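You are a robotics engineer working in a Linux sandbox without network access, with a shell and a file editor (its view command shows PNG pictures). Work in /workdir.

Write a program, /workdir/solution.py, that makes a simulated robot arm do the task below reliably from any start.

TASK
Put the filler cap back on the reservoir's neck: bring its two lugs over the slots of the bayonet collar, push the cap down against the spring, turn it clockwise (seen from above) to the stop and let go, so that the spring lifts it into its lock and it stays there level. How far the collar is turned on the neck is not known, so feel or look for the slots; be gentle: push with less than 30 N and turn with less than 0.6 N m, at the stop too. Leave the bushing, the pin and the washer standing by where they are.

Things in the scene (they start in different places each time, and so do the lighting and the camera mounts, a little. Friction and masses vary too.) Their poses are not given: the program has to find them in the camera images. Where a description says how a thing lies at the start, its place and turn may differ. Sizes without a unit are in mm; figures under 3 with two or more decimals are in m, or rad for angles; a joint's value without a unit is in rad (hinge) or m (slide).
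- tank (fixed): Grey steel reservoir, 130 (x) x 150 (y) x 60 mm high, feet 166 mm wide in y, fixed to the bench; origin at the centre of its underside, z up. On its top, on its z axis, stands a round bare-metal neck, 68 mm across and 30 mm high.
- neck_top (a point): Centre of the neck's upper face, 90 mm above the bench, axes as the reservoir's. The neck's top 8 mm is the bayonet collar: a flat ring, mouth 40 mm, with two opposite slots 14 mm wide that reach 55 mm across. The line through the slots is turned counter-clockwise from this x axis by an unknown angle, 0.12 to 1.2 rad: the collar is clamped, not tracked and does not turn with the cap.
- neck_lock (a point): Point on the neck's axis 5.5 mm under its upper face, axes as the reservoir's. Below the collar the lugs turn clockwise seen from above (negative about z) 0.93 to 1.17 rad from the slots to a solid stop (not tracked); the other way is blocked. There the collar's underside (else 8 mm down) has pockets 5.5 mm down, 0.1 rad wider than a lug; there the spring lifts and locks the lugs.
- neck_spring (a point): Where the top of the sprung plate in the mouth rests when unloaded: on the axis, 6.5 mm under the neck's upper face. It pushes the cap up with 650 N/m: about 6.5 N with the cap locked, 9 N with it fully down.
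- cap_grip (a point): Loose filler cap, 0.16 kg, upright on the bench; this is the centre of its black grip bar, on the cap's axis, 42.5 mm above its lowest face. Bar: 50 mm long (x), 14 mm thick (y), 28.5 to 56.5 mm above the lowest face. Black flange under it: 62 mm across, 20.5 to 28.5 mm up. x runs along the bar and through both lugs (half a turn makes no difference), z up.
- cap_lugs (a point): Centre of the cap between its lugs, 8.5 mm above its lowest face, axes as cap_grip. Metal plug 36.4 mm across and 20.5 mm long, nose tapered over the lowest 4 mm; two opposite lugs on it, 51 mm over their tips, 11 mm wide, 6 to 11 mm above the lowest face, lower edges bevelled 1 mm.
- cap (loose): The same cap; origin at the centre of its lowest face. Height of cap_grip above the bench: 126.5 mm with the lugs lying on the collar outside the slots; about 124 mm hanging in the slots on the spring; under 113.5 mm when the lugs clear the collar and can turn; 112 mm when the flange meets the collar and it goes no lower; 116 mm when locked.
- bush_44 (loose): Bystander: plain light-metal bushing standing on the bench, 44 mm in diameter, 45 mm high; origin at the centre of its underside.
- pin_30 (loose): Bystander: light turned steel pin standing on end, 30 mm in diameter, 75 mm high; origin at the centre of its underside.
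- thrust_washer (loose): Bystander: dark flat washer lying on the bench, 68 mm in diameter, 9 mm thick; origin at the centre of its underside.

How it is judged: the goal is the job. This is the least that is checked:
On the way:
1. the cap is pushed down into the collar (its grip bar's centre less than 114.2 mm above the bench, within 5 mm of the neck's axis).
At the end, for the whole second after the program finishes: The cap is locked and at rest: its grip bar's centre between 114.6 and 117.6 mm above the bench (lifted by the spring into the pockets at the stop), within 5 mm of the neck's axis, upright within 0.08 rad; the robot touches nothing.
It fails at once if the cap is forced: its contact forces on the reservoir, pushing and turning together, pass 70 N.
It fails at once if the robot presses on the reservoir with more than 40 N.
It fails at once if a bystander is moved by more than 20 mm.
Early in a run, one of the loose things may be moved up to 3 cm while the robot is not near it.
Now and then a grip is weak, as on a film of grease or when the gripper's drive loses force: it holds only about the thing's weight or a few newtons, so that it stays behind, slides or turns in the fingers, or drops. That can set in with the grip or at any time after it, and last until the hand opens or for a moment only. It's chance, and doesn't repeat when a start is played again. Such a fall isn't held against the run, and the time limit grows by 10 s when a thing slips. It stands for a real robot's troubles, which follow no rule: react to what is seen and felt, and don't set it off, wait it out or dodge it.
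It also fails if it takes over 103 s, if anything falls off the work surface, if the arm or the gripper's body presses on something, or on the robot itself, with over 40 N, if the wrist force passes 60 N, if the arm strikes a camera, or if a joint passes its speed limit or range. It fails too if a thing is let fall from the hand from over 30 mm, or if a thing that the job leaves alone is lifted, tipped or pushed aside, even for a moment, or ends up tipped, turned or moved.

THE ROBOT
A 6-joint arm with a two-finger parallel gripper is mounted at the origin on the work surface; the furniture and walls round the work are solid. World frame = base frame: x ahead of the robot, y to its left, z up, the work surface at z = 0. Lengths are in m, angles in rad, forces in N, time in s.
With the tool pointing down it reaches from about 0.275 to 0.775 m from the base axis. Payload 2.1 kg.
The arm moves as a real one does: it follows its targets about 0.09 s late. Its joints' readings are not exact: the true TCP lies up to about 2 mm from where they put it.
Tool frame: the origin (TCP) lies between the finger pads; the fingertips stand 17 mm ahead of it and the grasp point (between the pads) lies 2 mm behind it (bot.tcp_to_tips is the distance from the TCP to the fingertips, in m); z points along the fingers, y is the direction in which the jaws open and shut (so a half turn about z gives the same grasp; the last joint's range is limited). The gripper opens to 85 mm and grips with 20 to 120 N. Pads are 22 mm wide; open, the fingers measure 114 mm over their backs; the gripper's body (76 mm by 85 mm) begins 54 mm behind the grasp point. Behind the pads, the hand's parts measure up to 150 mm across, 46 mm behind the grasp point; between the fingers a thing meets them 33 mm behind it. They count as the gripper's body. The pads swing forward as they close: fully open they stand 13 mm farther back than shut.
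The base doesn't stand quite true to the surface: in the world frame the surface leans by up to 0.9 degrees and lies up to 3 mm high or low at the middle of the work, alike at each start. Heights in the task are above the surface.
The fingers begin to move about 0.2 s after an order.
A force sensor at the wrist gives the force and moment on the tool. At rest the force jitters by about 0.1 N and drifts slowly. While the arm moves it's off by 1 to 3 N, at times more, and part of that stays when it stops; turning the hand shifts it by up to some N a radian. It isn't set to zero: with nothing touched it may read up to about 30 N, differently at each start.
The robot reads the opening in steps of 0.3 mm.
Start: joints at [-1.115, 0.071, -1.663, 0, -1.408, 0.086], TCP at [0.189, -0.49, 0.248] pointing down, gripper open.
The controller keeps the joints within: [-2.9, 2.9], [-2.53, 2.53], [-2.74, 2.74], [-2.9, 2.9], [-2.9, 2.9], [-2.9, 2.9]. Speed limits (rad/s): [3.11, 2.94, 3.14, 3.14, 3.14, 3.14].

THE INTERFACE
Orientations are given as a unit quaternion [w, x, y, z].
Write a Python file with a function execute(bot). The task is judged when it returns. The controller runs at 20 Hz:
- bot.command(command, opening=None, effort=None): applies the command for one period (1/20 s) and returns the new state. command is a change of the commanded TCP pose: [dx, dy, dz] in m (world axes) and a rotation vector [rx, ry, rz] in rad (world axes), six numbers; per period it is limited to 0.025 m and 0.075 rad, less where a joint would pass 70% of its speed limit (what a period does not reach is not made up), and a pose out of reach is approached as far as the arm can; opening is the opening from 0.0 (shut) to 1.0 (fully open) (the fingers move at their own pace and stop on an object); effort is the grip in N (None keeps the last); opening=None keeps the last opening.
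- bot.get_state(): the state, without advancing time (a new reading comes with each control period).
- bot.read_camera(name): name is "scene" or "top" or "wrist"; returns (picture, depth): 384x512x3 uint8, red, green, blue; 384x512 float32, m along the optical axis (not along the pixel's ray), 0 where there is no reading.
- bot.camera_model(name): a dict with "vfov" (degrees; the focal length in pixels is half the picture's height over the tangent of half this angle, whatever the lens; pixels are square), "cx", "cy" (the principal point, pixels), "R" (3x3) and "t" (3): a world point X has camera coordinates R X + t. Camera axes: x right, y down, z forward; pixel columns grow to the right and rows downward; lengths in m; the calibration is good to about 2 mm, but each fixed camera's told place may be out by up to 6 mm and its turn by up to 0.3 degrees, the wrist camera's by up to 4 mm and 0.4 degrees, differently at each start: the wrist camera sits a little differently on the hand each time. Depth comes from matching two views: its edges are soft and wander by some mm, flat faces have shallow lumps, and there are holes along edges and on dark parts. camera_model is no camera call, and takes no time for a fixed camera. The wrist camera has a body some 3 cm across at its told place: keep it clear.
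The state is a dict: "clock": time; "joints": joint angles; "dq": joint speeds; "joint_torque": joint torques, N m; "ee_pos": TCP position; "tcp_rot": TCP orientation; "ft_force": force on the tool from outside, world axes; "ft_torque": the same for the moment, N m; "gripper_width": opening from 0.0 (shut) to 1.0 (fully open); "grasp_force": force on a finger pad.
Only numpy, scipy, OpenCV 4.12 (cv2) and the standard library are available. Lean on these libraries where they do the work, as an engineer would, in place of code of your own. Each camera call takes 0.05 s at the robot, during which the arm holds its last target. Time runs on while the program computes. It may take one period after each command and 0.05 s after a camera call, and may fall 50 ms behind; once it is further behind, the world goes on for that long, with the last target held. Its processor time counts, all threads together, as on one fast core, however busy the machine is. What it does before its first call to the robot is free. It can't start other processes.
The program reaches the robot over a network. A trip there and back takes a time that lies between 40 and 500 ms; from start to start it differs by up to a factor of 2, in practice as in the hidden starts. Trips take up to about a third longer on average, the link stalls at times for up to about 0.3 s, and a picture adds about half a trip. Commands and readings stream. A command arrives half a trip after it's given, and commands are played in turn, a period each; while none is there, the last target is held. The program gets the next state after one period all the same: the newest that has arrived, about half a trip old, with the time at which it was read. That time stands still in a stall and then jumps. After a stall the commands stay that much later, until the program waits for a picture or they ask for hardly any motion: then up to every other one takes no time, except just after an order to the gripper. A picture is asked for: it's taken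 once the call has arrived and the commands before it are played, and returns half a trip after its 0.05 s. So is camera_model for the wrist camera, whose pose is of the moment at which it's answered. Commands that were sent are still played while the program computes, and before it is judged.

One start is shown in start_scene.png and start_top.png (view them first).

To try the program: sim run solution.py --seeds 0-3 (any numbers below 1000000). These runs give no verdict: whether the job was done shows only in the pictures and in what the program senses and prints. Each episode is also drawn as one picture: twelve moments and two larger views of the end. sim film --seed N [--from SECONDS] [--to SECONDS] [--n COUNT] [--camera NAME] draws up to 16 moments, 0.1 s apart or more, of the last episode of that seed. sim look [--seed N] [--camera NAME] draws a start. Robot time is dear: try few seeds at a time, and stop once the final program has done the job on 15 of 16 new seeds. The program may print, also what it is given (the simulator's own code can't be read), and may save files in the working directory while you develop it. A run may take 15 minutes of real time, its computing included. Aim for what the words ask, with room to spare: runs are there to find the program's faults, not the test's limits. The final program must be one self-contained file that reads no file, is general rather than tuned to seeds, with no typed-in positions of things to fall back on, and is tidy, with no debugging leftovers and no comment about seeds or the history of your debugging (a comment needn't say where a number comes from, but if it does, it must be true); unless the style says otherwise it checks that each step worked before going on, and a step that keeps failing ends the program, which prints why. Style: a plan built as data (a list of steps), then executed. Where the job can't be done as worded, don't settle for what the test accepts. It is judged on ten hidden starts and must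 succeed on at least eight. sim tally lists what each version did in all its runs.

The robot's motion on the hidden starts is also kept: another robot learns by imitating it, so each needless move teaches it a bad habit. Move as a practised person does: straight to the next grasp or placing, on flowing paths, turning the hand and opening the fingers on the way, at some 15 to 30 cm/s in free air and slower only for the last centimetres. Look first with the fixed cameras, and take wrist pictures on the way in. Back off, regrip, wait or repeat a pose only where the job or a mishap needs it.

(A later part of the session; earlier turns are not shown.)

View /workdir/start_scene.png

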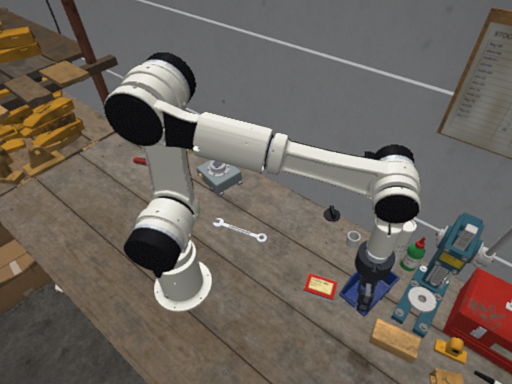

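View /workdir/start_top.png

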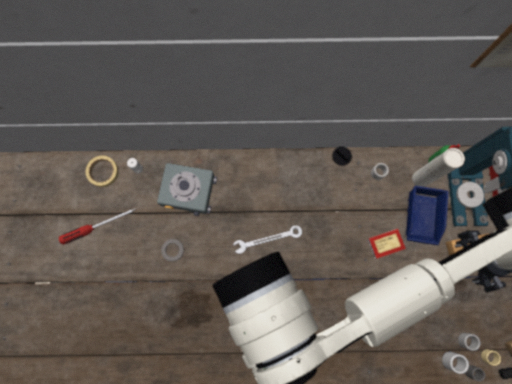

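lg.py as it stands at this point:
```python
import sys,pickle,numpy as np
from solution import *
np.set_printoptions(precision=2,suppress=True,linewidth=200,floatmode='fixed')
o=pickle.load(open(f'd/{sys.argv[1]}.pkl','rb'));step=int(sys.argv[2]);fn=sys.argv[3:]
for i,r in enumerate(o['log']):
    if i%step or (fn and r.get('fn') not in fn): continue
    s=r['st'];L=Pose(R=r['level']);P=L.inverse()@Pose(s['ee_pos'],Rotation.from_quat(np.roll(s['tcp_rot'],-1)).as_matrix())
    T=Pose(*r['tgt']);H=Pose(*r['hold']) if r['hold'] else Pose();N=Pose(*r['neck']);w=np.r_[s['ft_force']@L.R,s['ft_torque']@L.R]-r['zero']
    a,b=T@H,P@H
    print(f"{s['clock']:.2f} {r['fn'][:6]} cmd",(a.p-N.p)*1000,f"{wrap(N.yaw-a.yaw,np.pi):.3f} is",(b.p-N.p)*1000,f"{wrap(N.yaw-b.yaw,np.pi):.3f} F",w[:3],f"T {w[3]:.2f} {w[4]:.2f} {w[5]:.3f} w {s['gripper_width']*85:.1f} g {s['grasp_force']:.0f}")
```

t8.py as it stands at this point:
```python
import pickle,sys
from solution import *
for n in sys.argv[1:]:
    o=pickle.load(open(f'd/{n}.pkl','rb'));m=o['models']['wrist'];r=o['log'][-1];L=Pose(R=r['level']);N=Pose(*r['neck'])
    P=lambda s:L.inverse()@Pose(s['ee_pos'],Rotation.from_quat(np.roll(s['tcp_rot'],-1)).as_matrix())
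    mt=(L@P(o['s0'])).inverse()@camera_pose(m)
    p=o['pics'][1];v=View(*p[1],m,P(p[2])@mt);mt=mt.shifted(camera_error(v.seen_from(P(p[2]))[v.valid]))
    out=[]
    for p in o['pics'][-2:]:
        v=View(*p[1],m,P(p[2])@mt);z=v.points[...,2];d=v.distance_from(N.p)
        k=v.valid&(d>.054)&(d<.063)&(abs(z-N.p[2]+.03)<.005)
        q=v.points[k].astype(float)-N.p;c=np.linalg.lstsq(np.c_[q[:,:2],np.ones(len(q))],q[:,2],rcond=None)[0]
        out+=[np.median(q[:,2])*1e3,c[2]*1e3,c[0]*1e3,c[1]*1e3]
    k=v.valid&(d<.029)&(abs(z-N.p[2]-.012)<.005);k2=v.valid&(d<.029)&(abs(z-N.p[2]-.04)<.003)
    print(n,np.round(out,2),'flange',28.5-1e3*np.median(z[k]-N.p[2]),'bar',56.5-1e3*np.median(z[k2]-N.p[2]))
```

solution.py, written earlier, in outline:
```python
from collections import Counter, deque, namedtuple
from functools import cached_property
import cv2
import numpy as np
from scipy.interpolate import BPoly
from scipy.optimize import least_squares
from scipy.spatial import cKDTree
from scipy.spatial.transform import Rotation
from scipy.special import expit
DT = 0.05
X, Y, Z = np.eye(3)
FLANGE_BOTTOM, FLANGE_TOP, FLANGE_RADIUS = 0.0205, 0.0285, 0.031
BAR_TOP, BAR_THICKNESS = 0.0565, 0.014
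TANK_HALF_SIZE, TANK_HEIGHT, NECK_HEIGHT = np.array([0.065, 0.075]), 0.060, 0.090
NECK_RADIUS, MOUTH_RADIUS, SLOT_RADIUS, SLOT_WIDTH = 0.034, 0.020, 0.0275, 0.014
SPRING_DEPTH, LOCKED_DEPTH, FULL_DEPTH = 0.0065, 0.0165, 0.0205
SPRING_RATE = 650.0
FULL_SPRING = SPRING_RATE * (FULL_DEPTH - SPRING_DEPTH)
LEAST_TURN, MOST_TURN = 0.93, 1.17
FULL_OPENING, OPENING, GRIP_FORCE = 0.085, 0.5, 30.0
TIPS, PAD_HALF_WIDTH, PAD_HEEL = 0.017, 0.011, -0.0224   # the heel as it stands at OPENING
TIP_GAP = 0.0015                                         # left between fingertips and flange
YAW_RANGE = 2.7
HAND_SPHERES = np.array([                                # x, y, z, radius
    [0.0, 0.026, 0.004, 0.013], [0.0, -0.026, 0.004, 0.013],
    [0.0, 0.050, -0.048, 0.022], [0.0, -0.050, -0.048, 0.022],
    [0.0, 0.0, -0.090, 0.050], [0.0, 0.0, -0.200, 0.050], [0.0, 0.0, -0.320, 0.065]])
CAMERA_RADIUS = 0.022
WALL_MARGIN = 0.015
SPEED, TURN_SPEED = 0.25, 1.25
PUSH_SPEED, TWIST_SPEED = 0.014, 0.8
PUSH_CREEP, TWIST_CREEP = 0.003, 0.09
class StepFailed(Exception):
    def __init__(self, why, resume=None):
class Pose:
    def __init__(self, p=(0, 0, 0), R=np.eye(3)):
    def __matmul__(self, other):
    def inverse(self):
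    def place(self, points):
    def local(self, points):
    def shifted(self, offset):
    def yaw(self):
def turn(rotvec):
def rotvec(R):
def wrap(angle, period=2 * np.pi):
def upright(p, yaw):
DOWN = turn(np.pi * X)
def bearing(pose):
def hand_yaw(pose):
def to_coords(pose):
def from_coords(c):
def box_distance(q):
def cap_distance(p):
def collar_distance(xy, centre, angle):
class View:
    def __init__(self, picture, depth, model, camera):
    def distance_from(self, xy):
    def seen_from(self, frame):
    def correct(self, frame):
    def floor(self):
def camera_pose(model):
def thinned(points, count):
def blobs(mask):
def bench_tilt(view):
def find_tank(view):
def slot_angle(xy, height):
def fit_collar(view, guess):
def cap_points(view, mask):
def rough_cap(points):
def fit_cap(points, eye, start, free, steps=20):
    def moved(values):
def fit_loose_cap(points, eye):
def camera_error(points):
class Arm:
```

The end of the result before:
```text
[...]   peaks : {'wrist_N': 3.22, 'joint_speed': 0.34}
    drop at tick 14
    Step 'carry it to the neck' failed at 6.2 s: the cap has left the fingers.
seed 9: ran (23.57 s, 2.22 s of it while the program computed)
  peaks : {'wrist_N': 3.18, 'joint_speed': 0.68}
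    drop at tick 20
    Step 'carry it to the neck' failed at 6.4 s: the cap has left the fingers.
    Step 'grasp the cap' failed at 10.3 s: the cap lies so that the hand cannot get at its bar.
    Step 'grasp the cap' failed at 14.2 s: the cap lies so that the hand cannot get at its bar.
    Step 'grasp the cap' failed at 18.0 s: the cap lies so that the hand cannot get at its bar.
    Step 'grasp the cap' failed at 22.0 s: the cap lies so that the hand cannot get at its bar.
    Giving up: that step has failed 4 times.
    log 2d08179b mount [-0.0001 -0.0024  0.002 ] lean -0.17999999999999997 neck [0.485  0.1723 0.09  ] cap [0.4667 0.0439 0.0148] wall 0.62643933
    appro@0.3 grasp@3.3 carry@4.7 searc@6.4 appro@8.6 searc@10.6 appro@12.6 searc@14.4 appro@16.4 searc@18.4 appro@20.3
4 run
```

```bash
cd /workdir; cat > t9.py <<'E'
import pickle,sys
from solution import *
rows=[]
for n in sys.argv[1:]:
    o=pickle.load(open(f'd/{n}.pkl','rb'))
    ims=[p[1][0][...,::-1] for p in o['pics']];ims=(ims+[ims[0]*0]*4)
    rows.append(np.hstack([ims[i] for i in ((0,1,2,3) if n[:4]!='2d08' else (0,2,3,4))]))
cv2.imwrite('a.png',np.vstack(rows))
E
python3 t9.py 2d2e74f9 18334681 2d08179b; cp pics/$(ls -t pics | grep '_8.png' | head -1) b.png
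```

View /workdir/a.png

View /workdir/b.png

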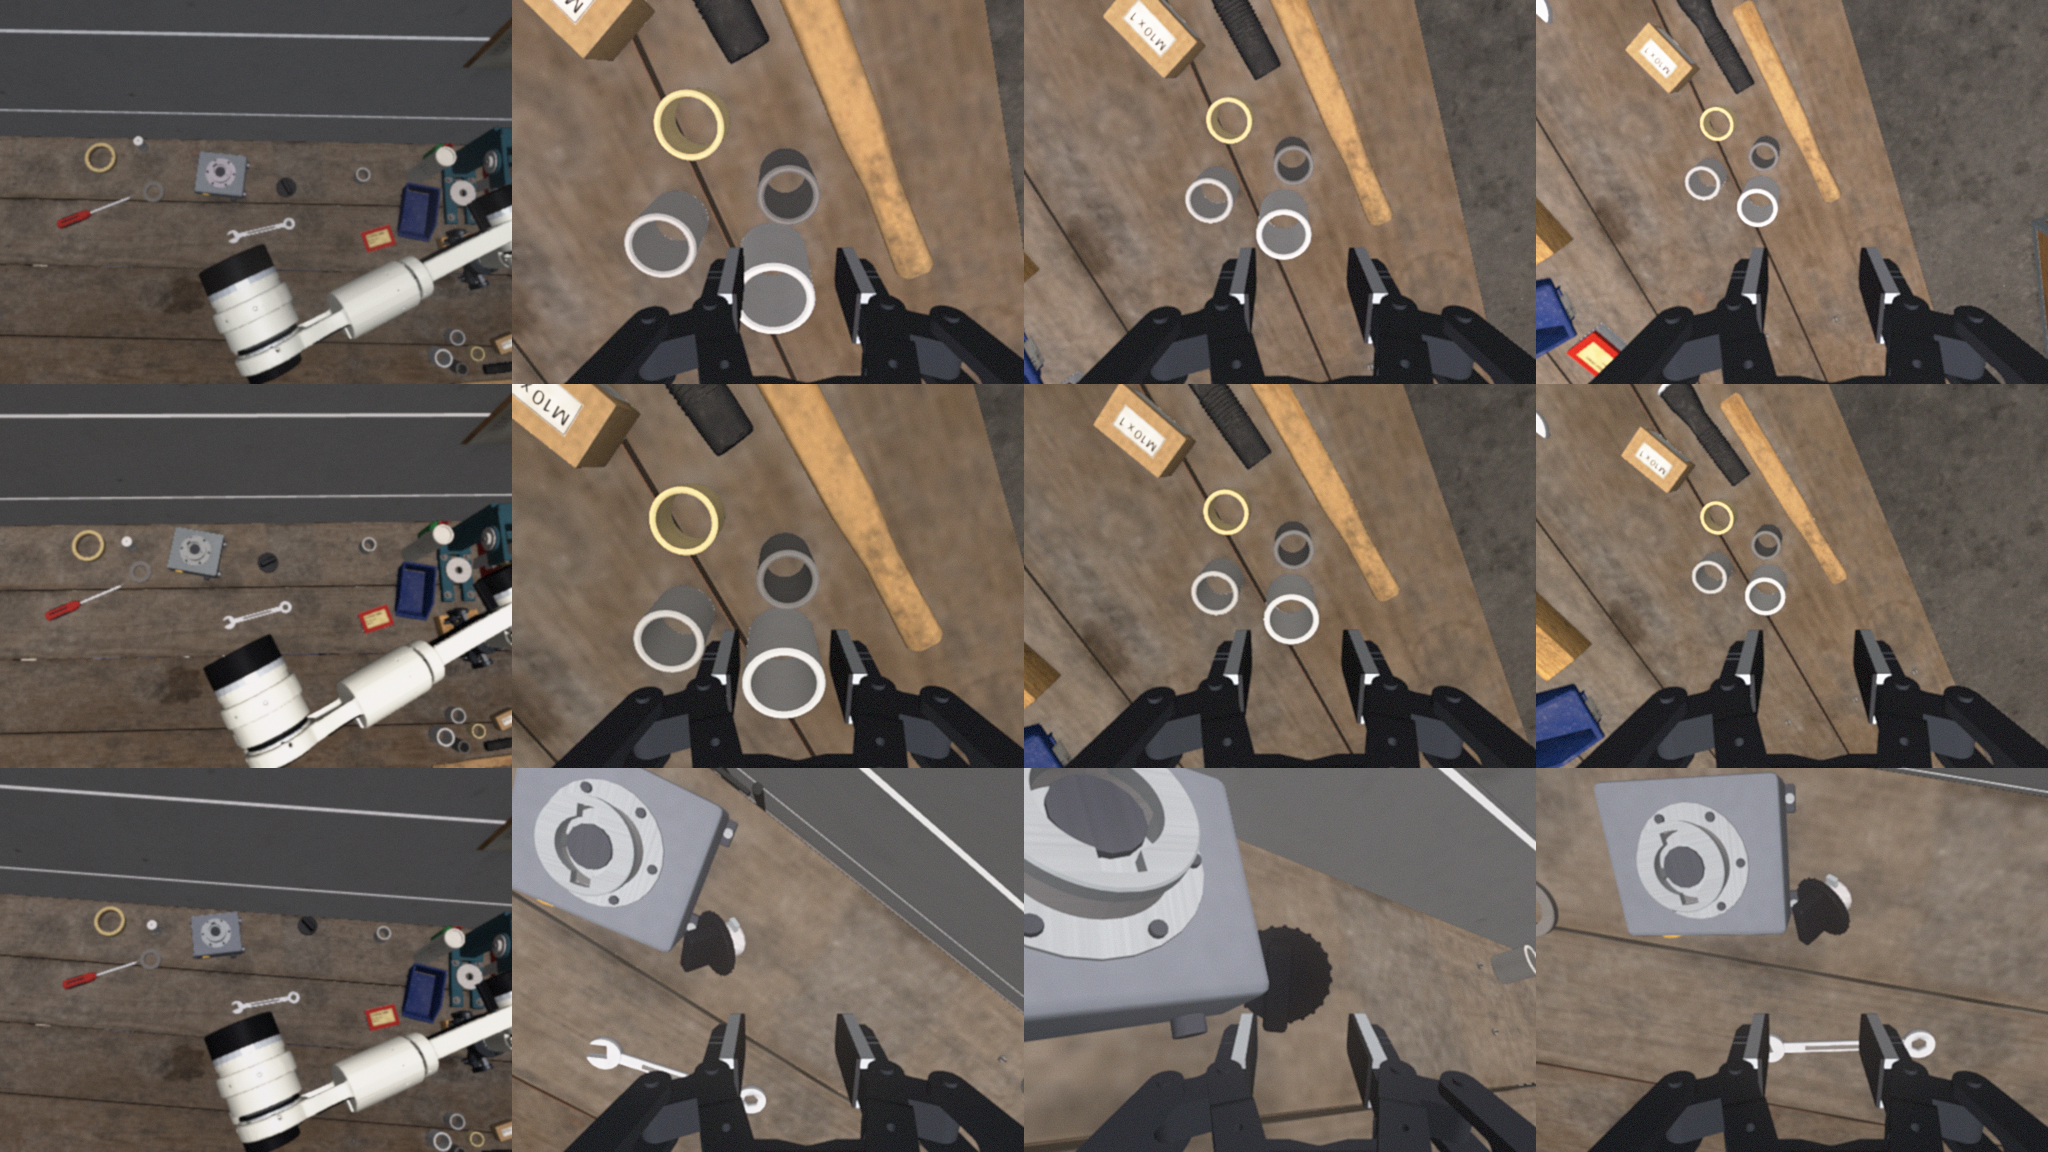

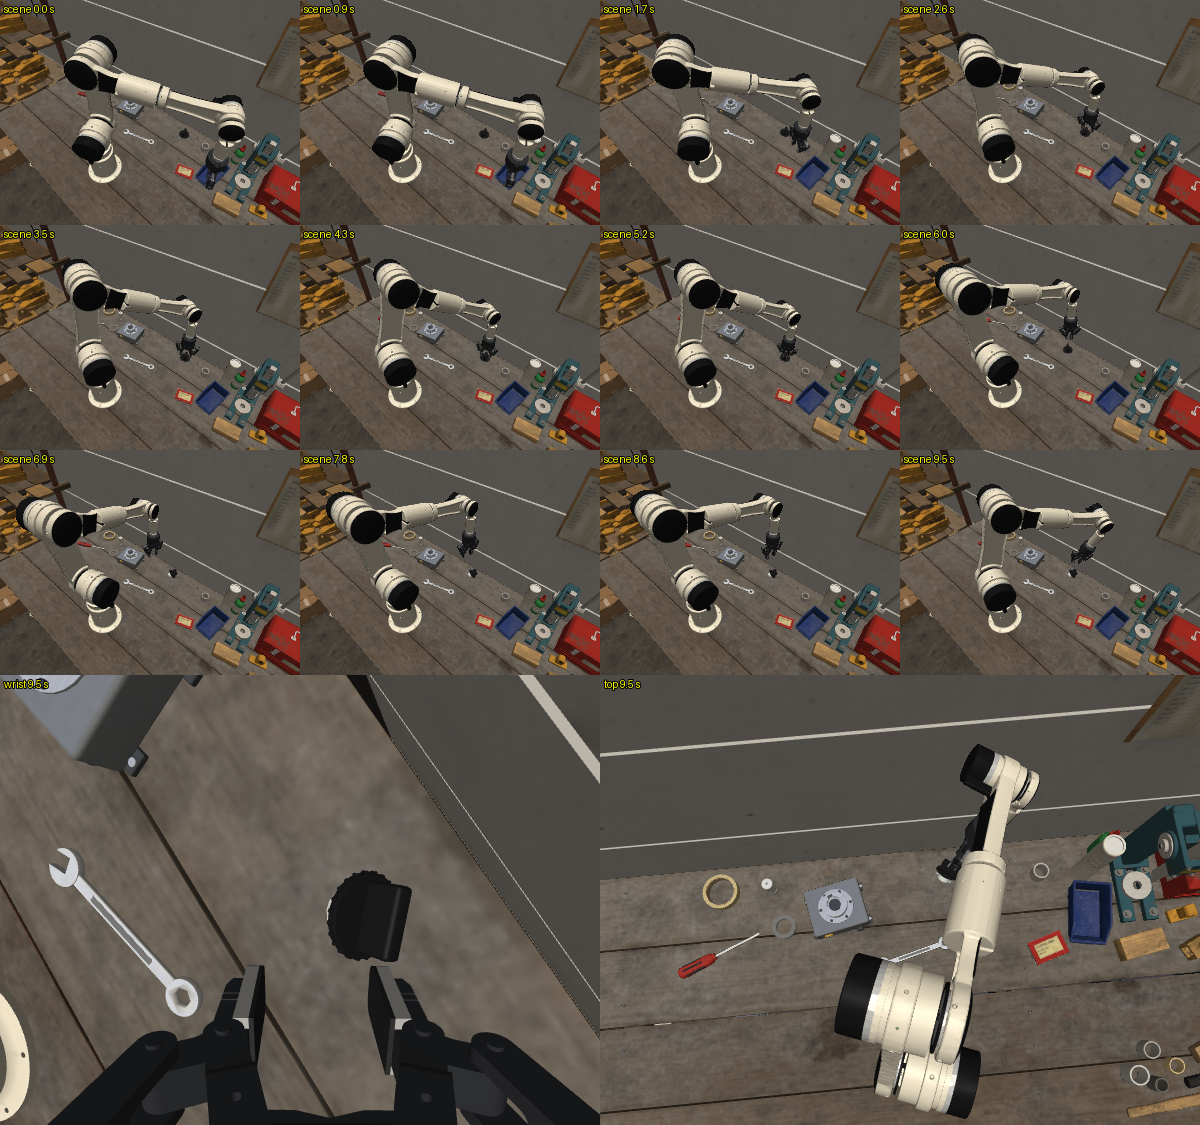

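```bash
cd /workdir; mkdir -p top; cat > cap1.py <<'E'
import pickle
def execute(bot):
    s=bot.get_state();m=bot.camera_model('top')
    pickle.dump((bot.read_camera('top'),m),open('/workdir/top/%d.pkl'%abs(s['ft_force'][0]*1e4),'wb'))
E
sim run cap1.py --seeds 6-29 | tail -1
python3 lg.py 13cec196 1 push_cap turn_cap release_cap| tail -52 | head -32| cut -c1-150; python3 lg.py 65bd3fbf 2 push_cap turn_cap release_cap| tail -55| cut -c1-150; python3 t8.py 65bd3fbf 13cec196
```

```text
24 run
22.01 turn_c cmd [ -0.05  -0.46 -19.56] 0.857 is [  0.40  -0.73 -19.41] 0.689 F [ 0.91 -0.46  6.83] T -1.41 -0.22 -0.109 w 13.3 g 34
22.07 turn_c cmd [ -0.05  -0.46 -19.56] 0.880 is [  0.38  -0.75 -19.41] 0.735 F [1.04 0.01 6.58] T -1.40 -0.21 -0.139 w 13.3 g 34
22.12 turn_c cmd [ -0.05  -0.46 -19.56] 0.890 is [  0.38  -0.75 -19.42] 0.774 F [1.15 0.71 6.36] T -1.40 -0.19 -0.157 w 13.3 g 34
22.17 turn_c cmd [ -0.05  -0.46 -19.56] 0.891 is [  0.37  -0.76 -19.42] 0.810 F [1.44 0.35 6.31] T -1.40 -0.21 -0.195 w 13.3 g 34
22.22 turn_c cmd [ -0.05  -0.46 -19.56] 0.891 is [  0.37  -0.76 -19.41] 0.842 F [1.65 0.36 6.71] T -1.40 -0.20 -0.220 w 13.3 g 34
22.27 turn_c cmd [ -0.05  -0.46 -19.56] 0.891 is [  0.37  -0.77 -19.41] 0.865 F [1.25 0.52 7.05] T -1.39 -0.21 -0.241 w 13.3 g 34
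22.32 turn_c cmd [ -0.05  -0.46 -19.56] 0.893 is [  0.35  -0.77 -19.42] 0.880 F [1.42 0.40 6.78] T -1.39 -0.20 -0.255 w 13.3 g 34
22.37 turn_c cmd [ -0.05  -0.46 -19.56] 0.897 is [  0.35  -0.78 -19.43] 0.885 F [1.37 0.31 7.05] T -1.39 -0.21 -0.263 w 13.3 g 34
22.43 turn_c cmd [ -0.05  -0.46 -19.56] 0.902 is [  0.36  -0.78 -19.41] 0.889 F [1.40 0.35 7.02] T -1.39 -0.21 -0.259 w 13.3 g 34
22.47 turn_c cmd [ -0.05  -0.46 -19.56] 0.906 is [  0.36  -0.77 -19.41] 0.890 F [1.38 0.28 6.82] T -1.40 -0.21 -0.255 w 13.3 g 34
22.52 turn_c cmd [ -0.05  -0.46 -19.56] 0.911 is [  0.35  -0.78 -19.41] 0.893 F [1.18 0.10 6.81] T -1.40 -0.20 -0.256 w 13.3 g 34
22.57 turn_c cmd [ -0.05  -0.46 -19.56] 0.915 is [  0.36  -0.77 -19.41] 0.896 F [1.27 0.07 6.82] T -1.40 -0.20 -0.255 w 13.3 g 34
22.62 turn_c cmd [ -0.05  -0.46 -19.56] 0.920 is [  0.35  -0.77 -19.42] 0.900 F [1.14 0.21 6.86] T -1.40 -0.19 -0.263 w 13.3 g 34
22.67 turn_c cmd [ -0.05  -0.46 -19.56] 0.924 is [  0.36  -0.78 -19.42] 0.904 F [1.23 0.58 6.79] T -1.39 -0.20 -0.264 w 13.3 g 34
22.72 turn_c cmd [ -0.05  -0.46 -19.56] 0.929 is [  0.35  -0.78 -19.42] 0.908 F [1.24 0.39 6.83] T -1.39 -0.19 -0.268 w 13.3 g 34
22.77 turn_c cmd [ -0.05  -0.46 -19.56] 0.933 is [  0.35  -0.78 -19.42] 0.913 F [1.38 0.53 6.84] T -1.39 -0.18 -0.264 w 13.3 g 34
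22.82 turn_c cmd [ -0.05  -0.46 -19.56] 0.938 is [  0.37  -0.78 -19.41] 0.917 F [1.14 0.46 6.71] T -1.40 -0.19 -0.277 w 13.3 g 34
22.88 turn_c cmd [ -0.05  -0.46 -19.56] 0.942 is [  0.35  -0.78 -19.42] 0.922 F [1.18 0.35 6.54] T -1.41 -0.19 -0.282 w 13.3 g 34
22.92 turn_c cmd [ -0.05  -0.46 -19.56] 0.947 is [  0.36  -0.77 -19.41] 0.926 F [1.14 0.42 6.75] T -1.41 -0.18 -0.277 w 13.3 g 34
22.98 turn_c cmd [ -0.05  -0.46 -19.56] 0.951 is [  0.35  -0.78 -19.42] 0.931 F [1.27 0.30 6.48] T -1.41 -0.19 -0.279 w 13.3 g 34
23.01 turn_c cmd [ -0.05  -0.46 -19.56] 0.956 is [  0.35  -0.78 -19.42] 0.934 F [1.44 0.48 6.41] T -1.40 -0.19 -0.280 w 13.3 g 34
23.07 turn_c cmd [ -0.05  -0.46 -19.56] 0.960 is [  0.37  -0.77 -19.41] 0.940 F [2.01 0.49 6.16] T -1.35 -0.33 -0.240 w 13.3 g 34
23.12 turn_c cmd [ -0.05  -0.46 -19.56] 0.964 is [  0.39  -0.77 -19.41] 0.945 F [2.78 1.02 6.09] T -1.26 -0.51 -0.210 w 13.3 g 34
23.17 turn_c cmd [ -0.05  -0.46 -19.56] 0.969 is [  0.42  -0.75 -19.38] 0.948 F [3.28 0.95 5.55] T -1.22 -0.62 -0.193 w 13.3 g 34
23.22 turn_c cmd [ -0.05  -0.46 -19.56] 0.936 is [  0.46  -0.74 -19.35] 0.953 F [4.07 1.42 5.25] T -1.15 -0.77 -0.180 w 13.3 g 34
23.26 releas cmd [ -0.05  -0.46 -19.56] 0.936 is [  0.52  -0.71 -19.34] 0.956 F [4.25 1.62 4.82] T -1.11 -0.82 -0.173 w 13.3 g 34
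23.32 releas cmd [ -0.05  -0.46 -19.56] 0.936 is [  0.60  -0.69 -19.31] 0.962 F [5.03 2.04 4.09] T -1.02 -0.96 -0.150 w 13.3 g 33
23.38 releas cmd [ -0.05  -0.46 -19.56] 0.936 is [  0.60  -0.68 -19.29] 0.956 F [3.22 1.72 5.65] T -1.04 -0.63 -0.275 w 13.3 g 34
23.43 releas cmd [ -0.05  -0.46 -19.56] 0.936 is [  0.53  -0.70 -19.29] 0.945 F [2.41 2.02 6.54] T -1.00 -0.42 -0.338 w 13.3 g 34
23.47 releas cmd [ -0.05  -0.46 -19.56] 0.936 is [  0.47  -0.72 -19.30] 0.941 F [2.23 2.14 6.77] T -1.01 -0.38 -0.339 w 13.3 g 34
23.52 releas cmd [ -0.05  -0.46 -19.56] 0.936 is [  0.45  -0.73 -19.29] 0.938 F [1.88 2.13 6.68] T -1.03 -0.36 -0.334 w 13.3 g 34
23.55 releas cmd [ -0.05  -0.46 -19.56] 0.936 is [  0.43  -0.73 -19.31] 0.937 F [1.69 1.96 6.59] T -1.04 -0.35 -0.340 w 13.3 g 34
17.18 releas cmd [-2.96 -0.78 14.62] 0.539 is [ -1.16  -0.77 -16.21] 0.539 F [-1.82 -1.50  0.92] T -0.05 0.34 -0.095 w 42.6 g 0
17.27 releas cmd [-6.11 -1.63 30.35] 0.539 is [-1.37 -0.76 -5.99] 0.539 F [-1.26 -1.82  1.00] T -0.03 0.32 -0.092 w 42.6 g 0
17.37 releas cmd [-9.16 -2.45 41.71] 0.539 is [-2.29 -0.89  7.81] 0.539 F [-1.32 -1.37  1.83] T -0.03 0.31 -0.090 w 42.6 g 0
17.48 releas cmd [-11.01  -2.95  47.45] 0.539 is [-4.69 -1.39 25.73] 0.539 F [-0.75 -1.65  1.52] T -0.03 0.31 -0.083 w 42.6 g 0
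17.57 releas cmd [-11.58  -3.10  49.03] 0.539 is [-7.40 -1.99 39.32] 0.539 F [-0.91 -1.18  2.31] T -0.04 0.33 -0.087 w 42.6 g 0
19.52 push_c cmd [ -0.50  -1.11 -19.37] 0.521 is [ -0.22  -1.16 -18.56] 0.521 F [-1.29  1.16  6.13] T 0.19 0.58 -0.072 w 13.3 g 33
19.62 push_c cmd [ -0.50  -1.11 -19.67] 0.521 is [ -0.23  -1.15 -18.56] 0.521 F [-1.30  1.24  6.18] T 0.18 0.57 -0.075 w 13.3 g 33
19.72 push_c cmd [ -0.50  -1.11 -19.97] 0.521 is [ -0.18  -1.15 -18.56] 0.521 F [-2.27  0.75  6.22] T 0.09 0.76 -0.073 w 13.3 g 33
19.82 push_c cmd [ -0.50  -1.11 -20.24] 0.521 is [ -0.16  -1.13 -18.66] 0.521 F [-2.67  0.65  6.32] T 0.05 0.84 -0.079 w 13.3 g 33
19.91 push_c cmd [ -0.50  -1.11 -20.47] 0.521 is [ -0.15  -1.13 -18.90] 0.521 F [-2.76  0.77  6.49] T 0.06 0.85 -0.072 w 13.3 g 34
20.02 push_c cmd [ -0.50  -1.11 -20.71] 0.521 is [ -0.16  -1.13 -19.19] 0.521 F [-2.62  0.83  6.53] T 0.08 0.86 -0.080 w 13.3 g 34
20.12 push_c cmd [ -0.50  -1.11 -20.96] 0.521 is [ -0.15  -1.13 -19.41] 0.521 F [-2.84  0.96  6.81] T 0.09 0.87 -0.078 w 13.3 g 34
20.22 push_c cmd [ -0.50  -1.11 -21.19] 0.521 is [ -0.15  -1.13 -19.64] 0.521 F [-2.76  0.96  7.01] T 0.09 0.89 -0.081 w 13.3 g 34
20.32 push_c cmd [ -0.50  -1.11 -21.43] 0.521 is [ -0.15  -1.13 -19.88] 0.521 F [-2.84  0.77  7.17] T 0.10 0.90 -0.085 w 13.3 g 34
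20.42 push_c cmd [ -0.50  -1.11 -21.66] 0.521 is [ -0.14  -1.13 -19.97] 0.521 F [-4.18  1.58 11.02] T 0.17 1.10 -0.093 w 13.3 g 34
20.52 push_c cmd [ -0.51  -1.10 -21.80] 0.521 is [ -0.13  -1.11 -20.00] 0.521 F [-5.29  1.74 13.37] T 0.18 1.31 -0.101 w 13.3 g 35
20.62 turn_c cmd [ -0.53  -1.10 -19.90] 0.521 is [ -0.14  -1.11 -20.03] 0.521 F [-6.20  1.87 15.57] T 0.19 1.47 -0.112 w 13.3 g 35
20.72 turn_c cmd [ -0.53  -1.10 -19.90] 0.521 is [ -0.14  -1.13 -19.98] 0.521 F [-3.29  1.59 10.02] T 0.22 0.96 -0.092 w 13.3 g 34
20.82 turn_c cmd [ -0.53  -1.10 -19.90] 0.543 is [ -0.18  -1.15 -19.80] 0.521 F [-1.35  1.08  6.95] T 0.16 0.57 -0.095 w 13.3 g 34
20.91 turn_c cmd [ -0.53  -1.10 -19.90] 0.596 is [ -0.19  -1.17 -19.80] 0.525 F [-0.97  0.85  7.13] T 0.13 0.46 -0.065 w 13.3 g 34
21.01 turn_c cmd [ -0.53  -1.10 -19.90] 0.673 is [ -0.15  -1.22 -19.78] 0.551 F [-0.72  0.89  6.78] T 0.09 0.32 -0.063 w 13.3 g 34
21.12 turn_c cmd [ -0.53  -1.10 -19.90] 0.753 is [ -0.11  -1.29 -19.77] 0.611 F [-0.55  0.33  7.06] T 0.00 0.28 -0.051 w 13.3 g 34
21.21 turn_c cmd [ -0.53  -1.10 -19.90] 0.830 is [ -0.10  -1.31 -19.77] 0.680 F [-0.25 -0.13  7.01] T -0.03 0.27 -0.033 w 13.3 g 34
21.31 turn_c cmd [ -0.53  -1.10 -19.90] 0.882 is [ -0.09  -1.33 -19.77] 0.759 F [-0.31  0.15  7.19] T -0.04 0.27 -0.027 w 13.3 g 34
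21.42 turn_c cmd [ -0.53  -1.10 -19.90] 0.891 is [ -0.08  -1.35 -19.77] 0.835 F [-0.63  0.06  7.07] T -0.05 0.26 -0.027 w 13.3 g 34
21.52 turn_c cmd [ -0.53  -1.10 -19.90] 0.891 is [ -0.07  -1.35 -19.75] 0.877 F [-1.21  0.13  7.20] T -0.05 0.27 -0.017 w 13.3 g 34
21.61 turn_c cmd [ -0.53  -1.10 -19.90] 0.900 is [ -0.08  -1.36 -19.76] 0.888 F [-1.30  0.01  7.24] T -0.06 0.28 -0.019 w 13.3 g 34
21.71 turn_c cmd [ -0.53  -1.10 -19.90] 0.909 is [ -0.08  -1.37 -19.76] 0.893 F [-1.05  0.11  7.48] T -0.06 0.27 -0.015 w 13.3 g 34
21.82 turn_c cmd [ -0.53  -1.10 -19.90] 0.918 is [ -0.08  -1.36 -19.76] 0.901 F [-1.16  0.02  7.40] T -0.06 0.27 -0.019 w 13.3 g 34
21.92 turn_c cmd [ -0.53  -1.10 -19.90] 0.927 is [ -0.08  -1.36 -19.76] 0.910 F [-1.26 -0.12  7.50] T -0.07 0.27 -0.003 w 13.3 g 34
22.02 turn_c cmd [ -0.53  -1.10 -19.90] 0.936 is [ -0.08  -1.37 -19.77] 0.919 F [-0.76  0.39  7.36] T -0.07 0.26 -0.013 w 13.3 g 34
22.12 turn_c cmd [ -0.53  -1.10 -19.90] 0.945 is [ -0.08  -1.36 -19.76] 0.928 F [-1.03  0.01  7.13] T -0.07 0.26 -0.003 w 13.3 g 34
22.22 turn_c cmd [ -0.53  -1.10 -19.90] 0.954 is [ -0.07  -1.35 -19.75] 0.937 F [-0.79  0.10  7.00] T -0.07 0.26 -0.014 w 13.3 g 34
22.31 turn_c cmd [ -0.53  -1.10 -19.90] 0.963 is [ -0.07  -1.36 -19.75] 0.945 F [-0.88  0.19  6.94] T -0.07 0.27 -0.009 w 13.3 g 34
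22.42 turn_c cmd [ -0.53  -1.10 -19.90] 0.972 is [ -0.09  -1.36 -19.77] 0.955 F [-1.02  0.12  7.13] T -0.08 0.26 -0.007 w 13.3 g 34
22.52 turn_c cmd [ -0.53  -1.10 -19.90] 0.981 is [ -0.07  -1.36 -19.76] 0.964 F [-1.06 -0.05  7.03] T -0.07 0.27 -0.003 w 13.3 g 34
22.60 turn_c cmd [ -0.53  -1.10 -19.90] 0.990 is [ -0.08  -1.35 -19.76] 0.972 F [-1.18 -0.18  7.06] T -0.08 0.27 -0.001 w 13.3 g 34
22.71 turn_c cmd [ -0.53  -1.10 -19.90] 0.999 is [ -0.08  -1.36 -19.77] 0.981 F [-1.09 -0.39  7.12] T -0.08 0.26 -0.002 w 13.3 g 34
22.82 turn_c cmd [ -0.53  -1.10 -19.90] 1.008 is [ -0.08  -1.36 -19.76] 0.991 F [-1.34 -0.14  7.06] T -0.08 0.26 -0.001 w 13.3 g 34
22.92 turn_c cmd [ -0.53  -1.10 -19.90] 1.017 is [ -0.08  -1.36 -19.77] 1.000 F [-1.04 -0.36  6.94] T -0.09 0.26 0.009 w 13.3 g 34
23.02 turn_c cmd [ -0.53  -1.10 -19.90] 1.026 is [ -0.08  -1.35 -19.77] 1.009 F [-1.23 -0.02  7.11] T -0.07 0.25 0.006 w 13.3 g 34
23.12 turn_c cmd [ -0.53  -1.10 -19.90] 1.035 is [ -0.06  -1.34 -19.76] 1.018 F [-0.69  0.90  6.99] T 0.18 0.11 0.079 w 13.3 g 34
23.22 releas cmd [ -0.53  -1.10 -19.90] 1.006 is [ -0.01  -1.29 -19.71] 1.027 F [0.00 2.96 6.34] T 0.57 0.04 0.140 w 13.3 g 33
23.32 releas cmd [ -0.53  -1.10 -19.90] 1.006 is [ -0.01  -1.30 -19.72] 1.018 F [-1.28  1.51  6.64] T 0.33 0.26 -0.016 w 13.3 g 33
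23.42 releas cmd [ -0.53  -1.10 -19.90] 1.006 is [ -0.01  -1.32 -19.71] 1.008 F [-2.21  0.27  7.02] T 0.05 0.39 -0.057 w 13.3 g 34
23.52 releas cmd [ -0.53  -1.10 -19.90] 1.006 is [ -0.11  -1.37 -19.74] 1.006 F [-1.90 -0.55  2.17] T -0.06 0.36 -0.033 w 19.1 g 1
23.62 releas cmd [ -0.53  -1.10 -19.80] 1.006 is [ -0.23  -1.41 -19.77] 1.006 F [-1.94 -0.85  0.28] T -0.09 0.38 -0.030 w 34.0 g 0
23.72 releas cmd [ -0.54  -1.10 -18.11] 1.006 is [ -0.30  -1.44 -19.76] 1.006 F [-1.91 -0.75  0.27] T -0.08 0.37 -0.034 w 42.6 g 0
23.81 releas cmd [ -0.68  -1.07 -12.07] 1.006 is [ -0.61  -1.57 -19.75] 1.006 F [-1.90 -0.97  0.18] T -0.08 0.37 -0.031 w 42.6 g 0
23.92 releas cmd [-1.45 -0.91 -0.30] 1.006 is [ -1.46  -1.93 -18.00] 1.006 F [-1.83 -0.98 -0.60] T -0.08 0.38 -0.033 w 42.6 g 0
24.02 releas cmd [-3.51 -0.48 15.62] 1.006 is [ -1.61  -1.93 -10.84] 1.006 F [-1.37 -0.20 -0.51] T -0.08 0.36 -0.029 w 42.6 g 0
24.12 releas cmd [-6.70  0.17 31.33] 1.006 is [-2.14 -1.57  2.20] 1.006 F [-1.24 -0.70 -0.50] T -0.08 0.35 -0.023 w 42.6 g 0
24.22 releas cmd [-9.79  0.81 42.70] 1.006 is [-3.88 -0.84 18.60] 1.006 F [-1.51 -0.40 -0.16] T -0.08 0.36 -0.032 w 42.6 g 0
24.32 releas cmd [-11.67   1.20  48.43] 1.006 is [-6.53  0.11 34.17] 1.006 F [-1.76 -0.46  0.40] T -0.08 0.37 -0.037 w 42.6 g 0
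24.41 releas cmd [-12.24   1.32  50.01] 1.006 is [-9.02  0.90 44.28] 1.006 F [-1.55 -0.52  0.49] T -0.08 0.37 -0.032 w 42.6 g 0
65bd3fbf [-30.02 -29.94  -7.13  -3.98 -30.   -29.96  -5.35  -2.35] flange 17.27013474702835 bar 17.666322231292725
13cec196 [-30.01 -29.97  -7.29  -3.37 -30.   -29.97  -7.3   -2.02] flange 16.242312252521515 bar 16.51112461090088
```

```bash
cd /workdir; cat >> t8.py <<'E'
    pts=v.points[v.valid&(d<.04)&(z>N.p[2]+.005)&(z<N.p[2]+.045)].astype(float);c=rough_cap(pts)
    c,sh=fit_cap(thinned(pts,900),v.eye,c,list(range(6)));print('   tilt in cap frame',np.round(c.R[2,:2],3),sh)
E
python3 t8.py 65bd3fbf 13cec196 2d052f57 0ce32950 035cad1b 28d7528e | grep tilt
cat > t10.py <<'E'
import glob,pickle
from solution import *
fs=[pickle.load(open(f,'rb')) for f in sorted(glob.glob('top/*'))]+[pickle.load(open(f'd/s{k}.pkl','rb'))['top'] for k in range(6)]
ims=[]
for (im,d),m in fs:
    v=View(im,d,m,camera_pose(m));v.correct(Pose(R=bench_tilt(v)));t=find_tank(v)
    h=v.points[...,2]-v.floor;b=np.median(v.brightness[v.on_bench]);out=[]
    for bl in blobs(v.in_reach&(h>.014)&(h<.15)&(v.points[...,0]<.6)):
        p=v.points[bl];mid=np.median(p,0);sp=np.percentile(np.linalg.norm(p-mid,axis=1),90)
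        if .02<sp<.045 and np.percentile(h[bl],95)>.03: out.append('(%.2f %.2f s%.0f v%.0f h%.0f b%.2f)'%(*mid[:2],sp*1e3,np.sum(v.pixel_size[bl]**2*h[bl])*1e6,np.percentile(h[bl],95)*1e3,np.median(v.brightness[bl])/b))
    print(t and np.round([*t[0].p[:2],wrap(t[1].yaw-t[0].yaw-.66,np.pi)+.66],2),*out)
    ims.append(im[120:260,130:400,::-1])
cv2.imwrite('a.png',np.vstack([np.hstack(ims[i:i+6]) for i in range(0,30,6)]))
E
python3 t10.py
```

View /workdir/a.png

```text
   tilt in cap frame [-0.029 -0.013] 0.9270152505446623
   tilt in cap frame [-0.     0.003] 0.9391675560298826
   tilt in cap frame [-0.002  0.   ] 0.9086908690869087
   tilt in cap frame [0.007 0.002] 0.9240374609781478
   tilt in cap frame [-0.006  0.008] 0.9399141630901288
   tilt in cap frame [ 0.002 -0.004] 0.9452054794520548
[0.49 0.03 0.25] (0.53 0.35 s36 v69 h73 b1.31) (0.48 -0.33 s27 v38 h32 b1.18) (0.45 -0.21 s31 v78 h52 b0.27) (0.33 -0.64 s24 v18 h44 b0.81) (0.25 -0.55 s40 v21 h77 b0.93) (-0.03 -0.58 s29 v54 h35 b0.83) (-0.04 -0.70 s27 v59 h41 b1.33) (-0.10 -0.69 s31 v41 h36 b0.31)
[0.42 0.17 1.11] (0.52 -0.19 s31 v91 h53 b0.23) (0.44 0.36 s39 v56 h76 b1.79) (0.46 -0.38 s29 v43 h34 b1.17) (0.24 -0.54 s32 v20 h73 b1.06) (-0.03 -0.58 s28 v44 h35 b1.16) (-0.05 -0.69 s22 v27 h39 b1.03) (-0.11 -0.68 s22 v19 h31 b0.35)
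[0.48 0.13 0.25] (0.53 -0.37 s26 v37 h32 b1.19) (0.43 -0.32 s35 v85 h55 b0.36) (0.49 0.42 s41 v54 h71 b1.41) (0.25 -0.55 s39 v24 h80 b0.96) (0.29 0.58 s44 v80 h34 b1.31) (-0.03 -0.58 s29 v46 h34 b1.15) (-0.05 -0.70 s24 v37 h41 b1.22)
[0.4  0.18 0.87] (0.49 -0.34 s30 v35 h33 b0.93) (0.54 0.35 s35 v62 h73 b1.34) (0.42 -0.24 s35 v107 h53 b0.48) (-0.02 -0.57 s28 v56 h36 b0.91) (-0.04 -0.69 s21 v18 h37 b0.62)
[0.5  0.18 1.1 ] (0.50 -0.36 s27 v33 h33 b1.07) (0.49 0.37 s39 v77 h75 b1.96) (0.45 -0.28 s33 v79 h52 b0.46) (0.30 0.58 s42 v60 h33 b1.44) (0.23 -0.55 s38 v31 h87 b0.82) (-0.03 -0.58 s28 v36 h35 b0.85) (-0.04 -0.72 s32 v89 h42 b1.32) (-0.11 -0.70 s39 v58 h32 b0.31)
[ 0.49 -0.    0.76] (0.46 -0.34 s26 v39 h33 b1.16) (0.47 0.35 s40 v68 h74 b1.53) (0.41 -0.26 s30 v78 h49 b0.42) (-0.03 -0.57 s27 v48 h33 b0.96) (-0.05 -0.69 s21 v22 h39 b0.72) (-0.12 -0.68 s24 v21 h33 b0.40)
[0.47 0.09 1.69] (0.50 -0.08 s32 v87 h52 b0.23) (0.48 -0.35 s28 v40 h33 b1.41) (0.49 0.39 s40 v68 h74 b1.59) (0.25 -0.55 s38 v20 h73 b1.54) (0.31 0.59 s43 v64 h32 b1.25) (-0.03 -0.58 s27 v38 h34 b1.36) (-0.05 -0.71 s29 v56 h39 b1.50) (-0.11 -0.69 s29 v41 h33 b0.34)
[0.43 0.23 0.92] (0.53 0.38 s34 v60 h74 b1.34) (0.52 -0.26 s35 v101 h53 b0.50) (0.52 -0.38 s28 v37 h31 b1.16) (0.24 -0.54 s36 v27 h77 b0.79) (-0.03 -0.58 s30 v58 h36 b1.01) (-0.04 -0.69 s23 v28 h37 b0.63) (-0.11 -0.67 s21 v25 h30 b0.36)
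[0.42 0.2  0.15] (0.48 -0.38 s32 v40 h34 b1.09) (0.47 -0.22 s34 v99 h57 b0.38) (0.50 0.37 s39 v74 h75 b1.36) (-0.03 -0.58 s27 v50 h34 b0.78)
[0.41 0.11 0.68] (0.54 -0.38 s27 v39 h33 b0.94) (0.46 0.37 s37 v59 h72 b1.52) (0.49 -0.28 s34 v95 h50 b0.63) (-0.02 -0.58 s30 v46 h35 b0.94) (-0.04 -0.70 s28 v55 h39 b1.37) (-0.08 -0.53 s44 v129 h51 b0.80)
[0.44 0.19 0.94] (0.49 -0.11 s34 v97 h52 b0.49) (0.49 0.39 s30 v54 h70 b1.81) (0.45 -0.35 s27 v40 h34 b1.18) (0.26 -0.54 s39 v26 h80 b0.89) (-0.02 -0.58 s34 v62 h39 b0.94)
[0.47 0.18 0.86] (0.49 -0.35 s28 v41 h32 b1.22) (0.50 0.39 s37 v76 h76 b1.54) (0.44 -0.03 s32 v92 h55 b0.52) (0.24 -0.55 s42 v48 h83 b0.92) (-0.02 -0.58 s28 v44 h33 b0.77) (-0.04 -0.71 s34 v95 h38 b1.56) (-0.11 -0.70 s39 v60 h31 b0.37)
[0.43 0.18 0.68] (0.52 0.38 s38 v71 h77 b1.29) (0.52 -0.41 s28 v41 h33 b0.96) (0.44 -0.24 s35 v95 h54 b0.34) (0.33 -0.64 s25 v18 h49 b0.68) (0.26 -0.54 s30 v18 h61 b0.75) (-0.02 -0.58 s30 v46 h34 b0.73) (-0.03 -0.72 s37 v120 h40 b1.48)
[0.46 0.13 0.47] (0.53 -0.38 s25 v31 h31 b1.10) (0.54 0.44 s32 v63 h72 b1.42) (0.41 -0.19 s33 v89 h48 b0.36) (0.26 -0.54 s41 v21 h75 b0.80) (-0.02 -0.58 s33 v57 h35 b0.93) (-0.04 -0.69 s23 v35 h40 b0.86) (-0.11 -0.67 s21 v30 h31 b0.34)
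[0.45 0.19 0.95] (0.48 -0.12 s33 v86 h50 b0.47) (0.47 0.41 s37 v73 h72 b1.41) (0.48 -0.38 s30 v50 h35 b1.15) (0.26 -0.35 s44 v142 h32 b1.81) (-0.03 -0.57 s27 v42 h35 b0.95) (-0.04 -0.71 s34 v94 h38 b1.69) (-0.11 -0.69 s38 v52 h31 b0.35) (-0.14 -0.69 s31 v14 h31 b1.11)
[0.48 0.19 0.71] (0.49 -0.35 s29 v47 h31 b1.15) (0.44 -0.04 s36 v92 h49 b0.40) (-0.02 -0.57 s28 v50 h34 b0.94) (-0.03 -0.70 s29 v59 h39 b1.61) (-0.10 -0.68 s30 v36 h31 b0.35)
[0.45 0.17 0.24] (0.47 0.39 s36 v79 h75 b1.32) (0.47 -0.10 s30 v84 h52 b0.42) (0.48 -0.38 s29 v33 h31 b1.12) (0.25 -0.55 s28 v17 h68 b0.83) (-0.03 -0.58 s28 v54 h36 b0.96) (-0.04 -0.71 s31 v78 h41 b1.68) (-0.11 -0.69 s33 v53 h34 b0.35)
[ 0.49  0.17 -0.08] (0.49 0.37 s37 v66 h76 b1.17) (0.53 -0.11 s31 v84 h54 b0.49) (0.53 -0.35 s27 v35 h32 b1.16) (-0.02 -0.57 s30 v55 h36 b0.93) (-0.04 -0.71 s30 v78 h38 b1.71)
[0.45 0.13 0.74] (0.53 0.38 s39 v70 h75 b1.07) (0.42 -0.08 s33 v93 h51 b0.57) (0.30 0.59 s44 v75 h33 b1.38) (-0.02 -0.58 s30 v52 h35 b0.94) (-0.04 -0.72 s32 v93 h40 b1.65) (-0.11 -0.68 s28 v41 h34 b0.35)
[0.48 0.14 0.36] (0.53 0.40 s34 v55 h73 b1.21) (0.47 -0.16 s24 v33 h51 b0.25) (0.46 -0.33 s28 v31 h31 b1.25) (-0.02 -0.58 s28 v44 h35 b0.82) (-0.04 -0.71 s31 v83 h42 b1.48)
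[0.48 0.14 0.77] (0.47 0.36 s35 v73 h72 b1.37) (0.45 -0.34 s26 v37 h32 b1.23) (0.42 -0.14 s32 v94 h55 b0.50) (-0.03 -0.56 s26 v42 h36 b0.92) (-0.05 -0.70 s32 v91 h40 b1.68) (-0.11 -0.69 s40 v47 h33 b0.37)
[0.43 0.01 0.12] (0.53 0.41 s37 v69 h73 b1.17) (0.49 -0.34 s33 v97 h52 b0.42) (0.42 -0.32 s29 v39 h31 b1.16) (0.30 0.58 s45 v76 h34 b1.38) (-0.03 -0.58 s26 v44 h33 b0.86) (-0.05 -0.71 s27 v70 h41 b1.60) (-0.11 -0.70 s30 v50 h34 b0.36)
[0.48 0.17 0.92] (0.50 -0.13 s32 v94 h53 b0.48) (0.49 0.37 s40 v70 h76 b1.44) (0.46 -0.39 s25 v40 h33 b1.23) (0.31 0.59 s44 v80 h36 b1.37) (-0.02 -0.57 s28 v46 h34 b0.74) (-0.03 -0.70 s33 v94 h42 b1.70) (-0.10 -0.68 s34 v49 h32 b0.37)
[0.4  0.19 0.77] (0.53 -0.24 s29 v66 h49 b0.27) (0.48 0.36 s34 v59 h70 b1.61) (0.49 -0.36 s22 v28 h32 b1.03) (-0.02 -0.58 s26 v39 h34 b0.95)
[0.45 0.1  0.35] (0.51 0.42 s34 v61 h71 b1.37) (0.47 -0.10 s31 v81 h54 b0.26) (0.47 -0.39 s26 v37 h31 b1.16) (-0.02 -0.57 s27 v47 h35 b0.98) (-0.04 -0.70 s25 v42 h41 b1.33) (-0.11 -0.68 s26 v35 h31 b0.33)
[0.43 0.09 1.06] (0.54 0.35 s32 v57 h71 b1.19) (0.53 -0.08 s33 v98 h54 b0.28) (0.50 -0.37 s28 v38 h32 b1.14) (0.25 -0.55 s29 v29 h60 b1.14) (-0.03 -0.58 s26 v45 h37 b1.04)
[0.44 0.09 0.96] (0.53 -0.35 s26 v32 h30 b1.17) (0.51 0.39 s35 v62 h74 b1.62) (0.45 -0.22 s33 v84 h51 b0.28) (0.30 0.60 s44 v70 h34 b1.31) (0.25 -0.54 s36 v31 h80 b0.81) (-0.03 -0.57 s28 v44 h35 b0.81) (-0.04 -0.70 s27 v51 h39 b1.38) (-0.11 -0.68 s29 v44 h32 b0.35)
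[0.48 0.04 0.86] (0.52 0.42 s35 v60 h74 b1.61) (0.50 -0.39 s29 v36 h30 b1.18) (0.49 -0.14 s31 v82 h52 b0.47) (0.25 -0.55 s34 v25 h80 b0.81) (-0.02 -0.58 s27 v52 h37 b0.86) (-0.04 -0.70 s24 v37 h41 b0.82) (-0.11 -0.68 s22 v27 h30 b0.35)
[0.42 0.14 1.  ] (0.53 -0.38 s26 v47 h37 b1.16) (0.52 0.36 s37 v74 h75 b1.40) (0.47 -0.08 s33 v86 h51 b0.40) (-0.03 -0.58 s30 v56 h36 b0.95)
[0.46 0.1  0.59] (0.54 0.39 s36 v73 h76 b1.47) (0.52 -0.10 s33 v96 h53 b0.47) (0.52 -0.38 s28 v43 h34 b1.18) (0.30 0.58 s44 v62 h31 b1.43) (-0.02 -0.58 s31 v55 h38 b0.81) (-0.04 -0.70 s24 v41 h42 b1.33) (-0.11 -0.68 s24 v34 h32 b0.37)
```

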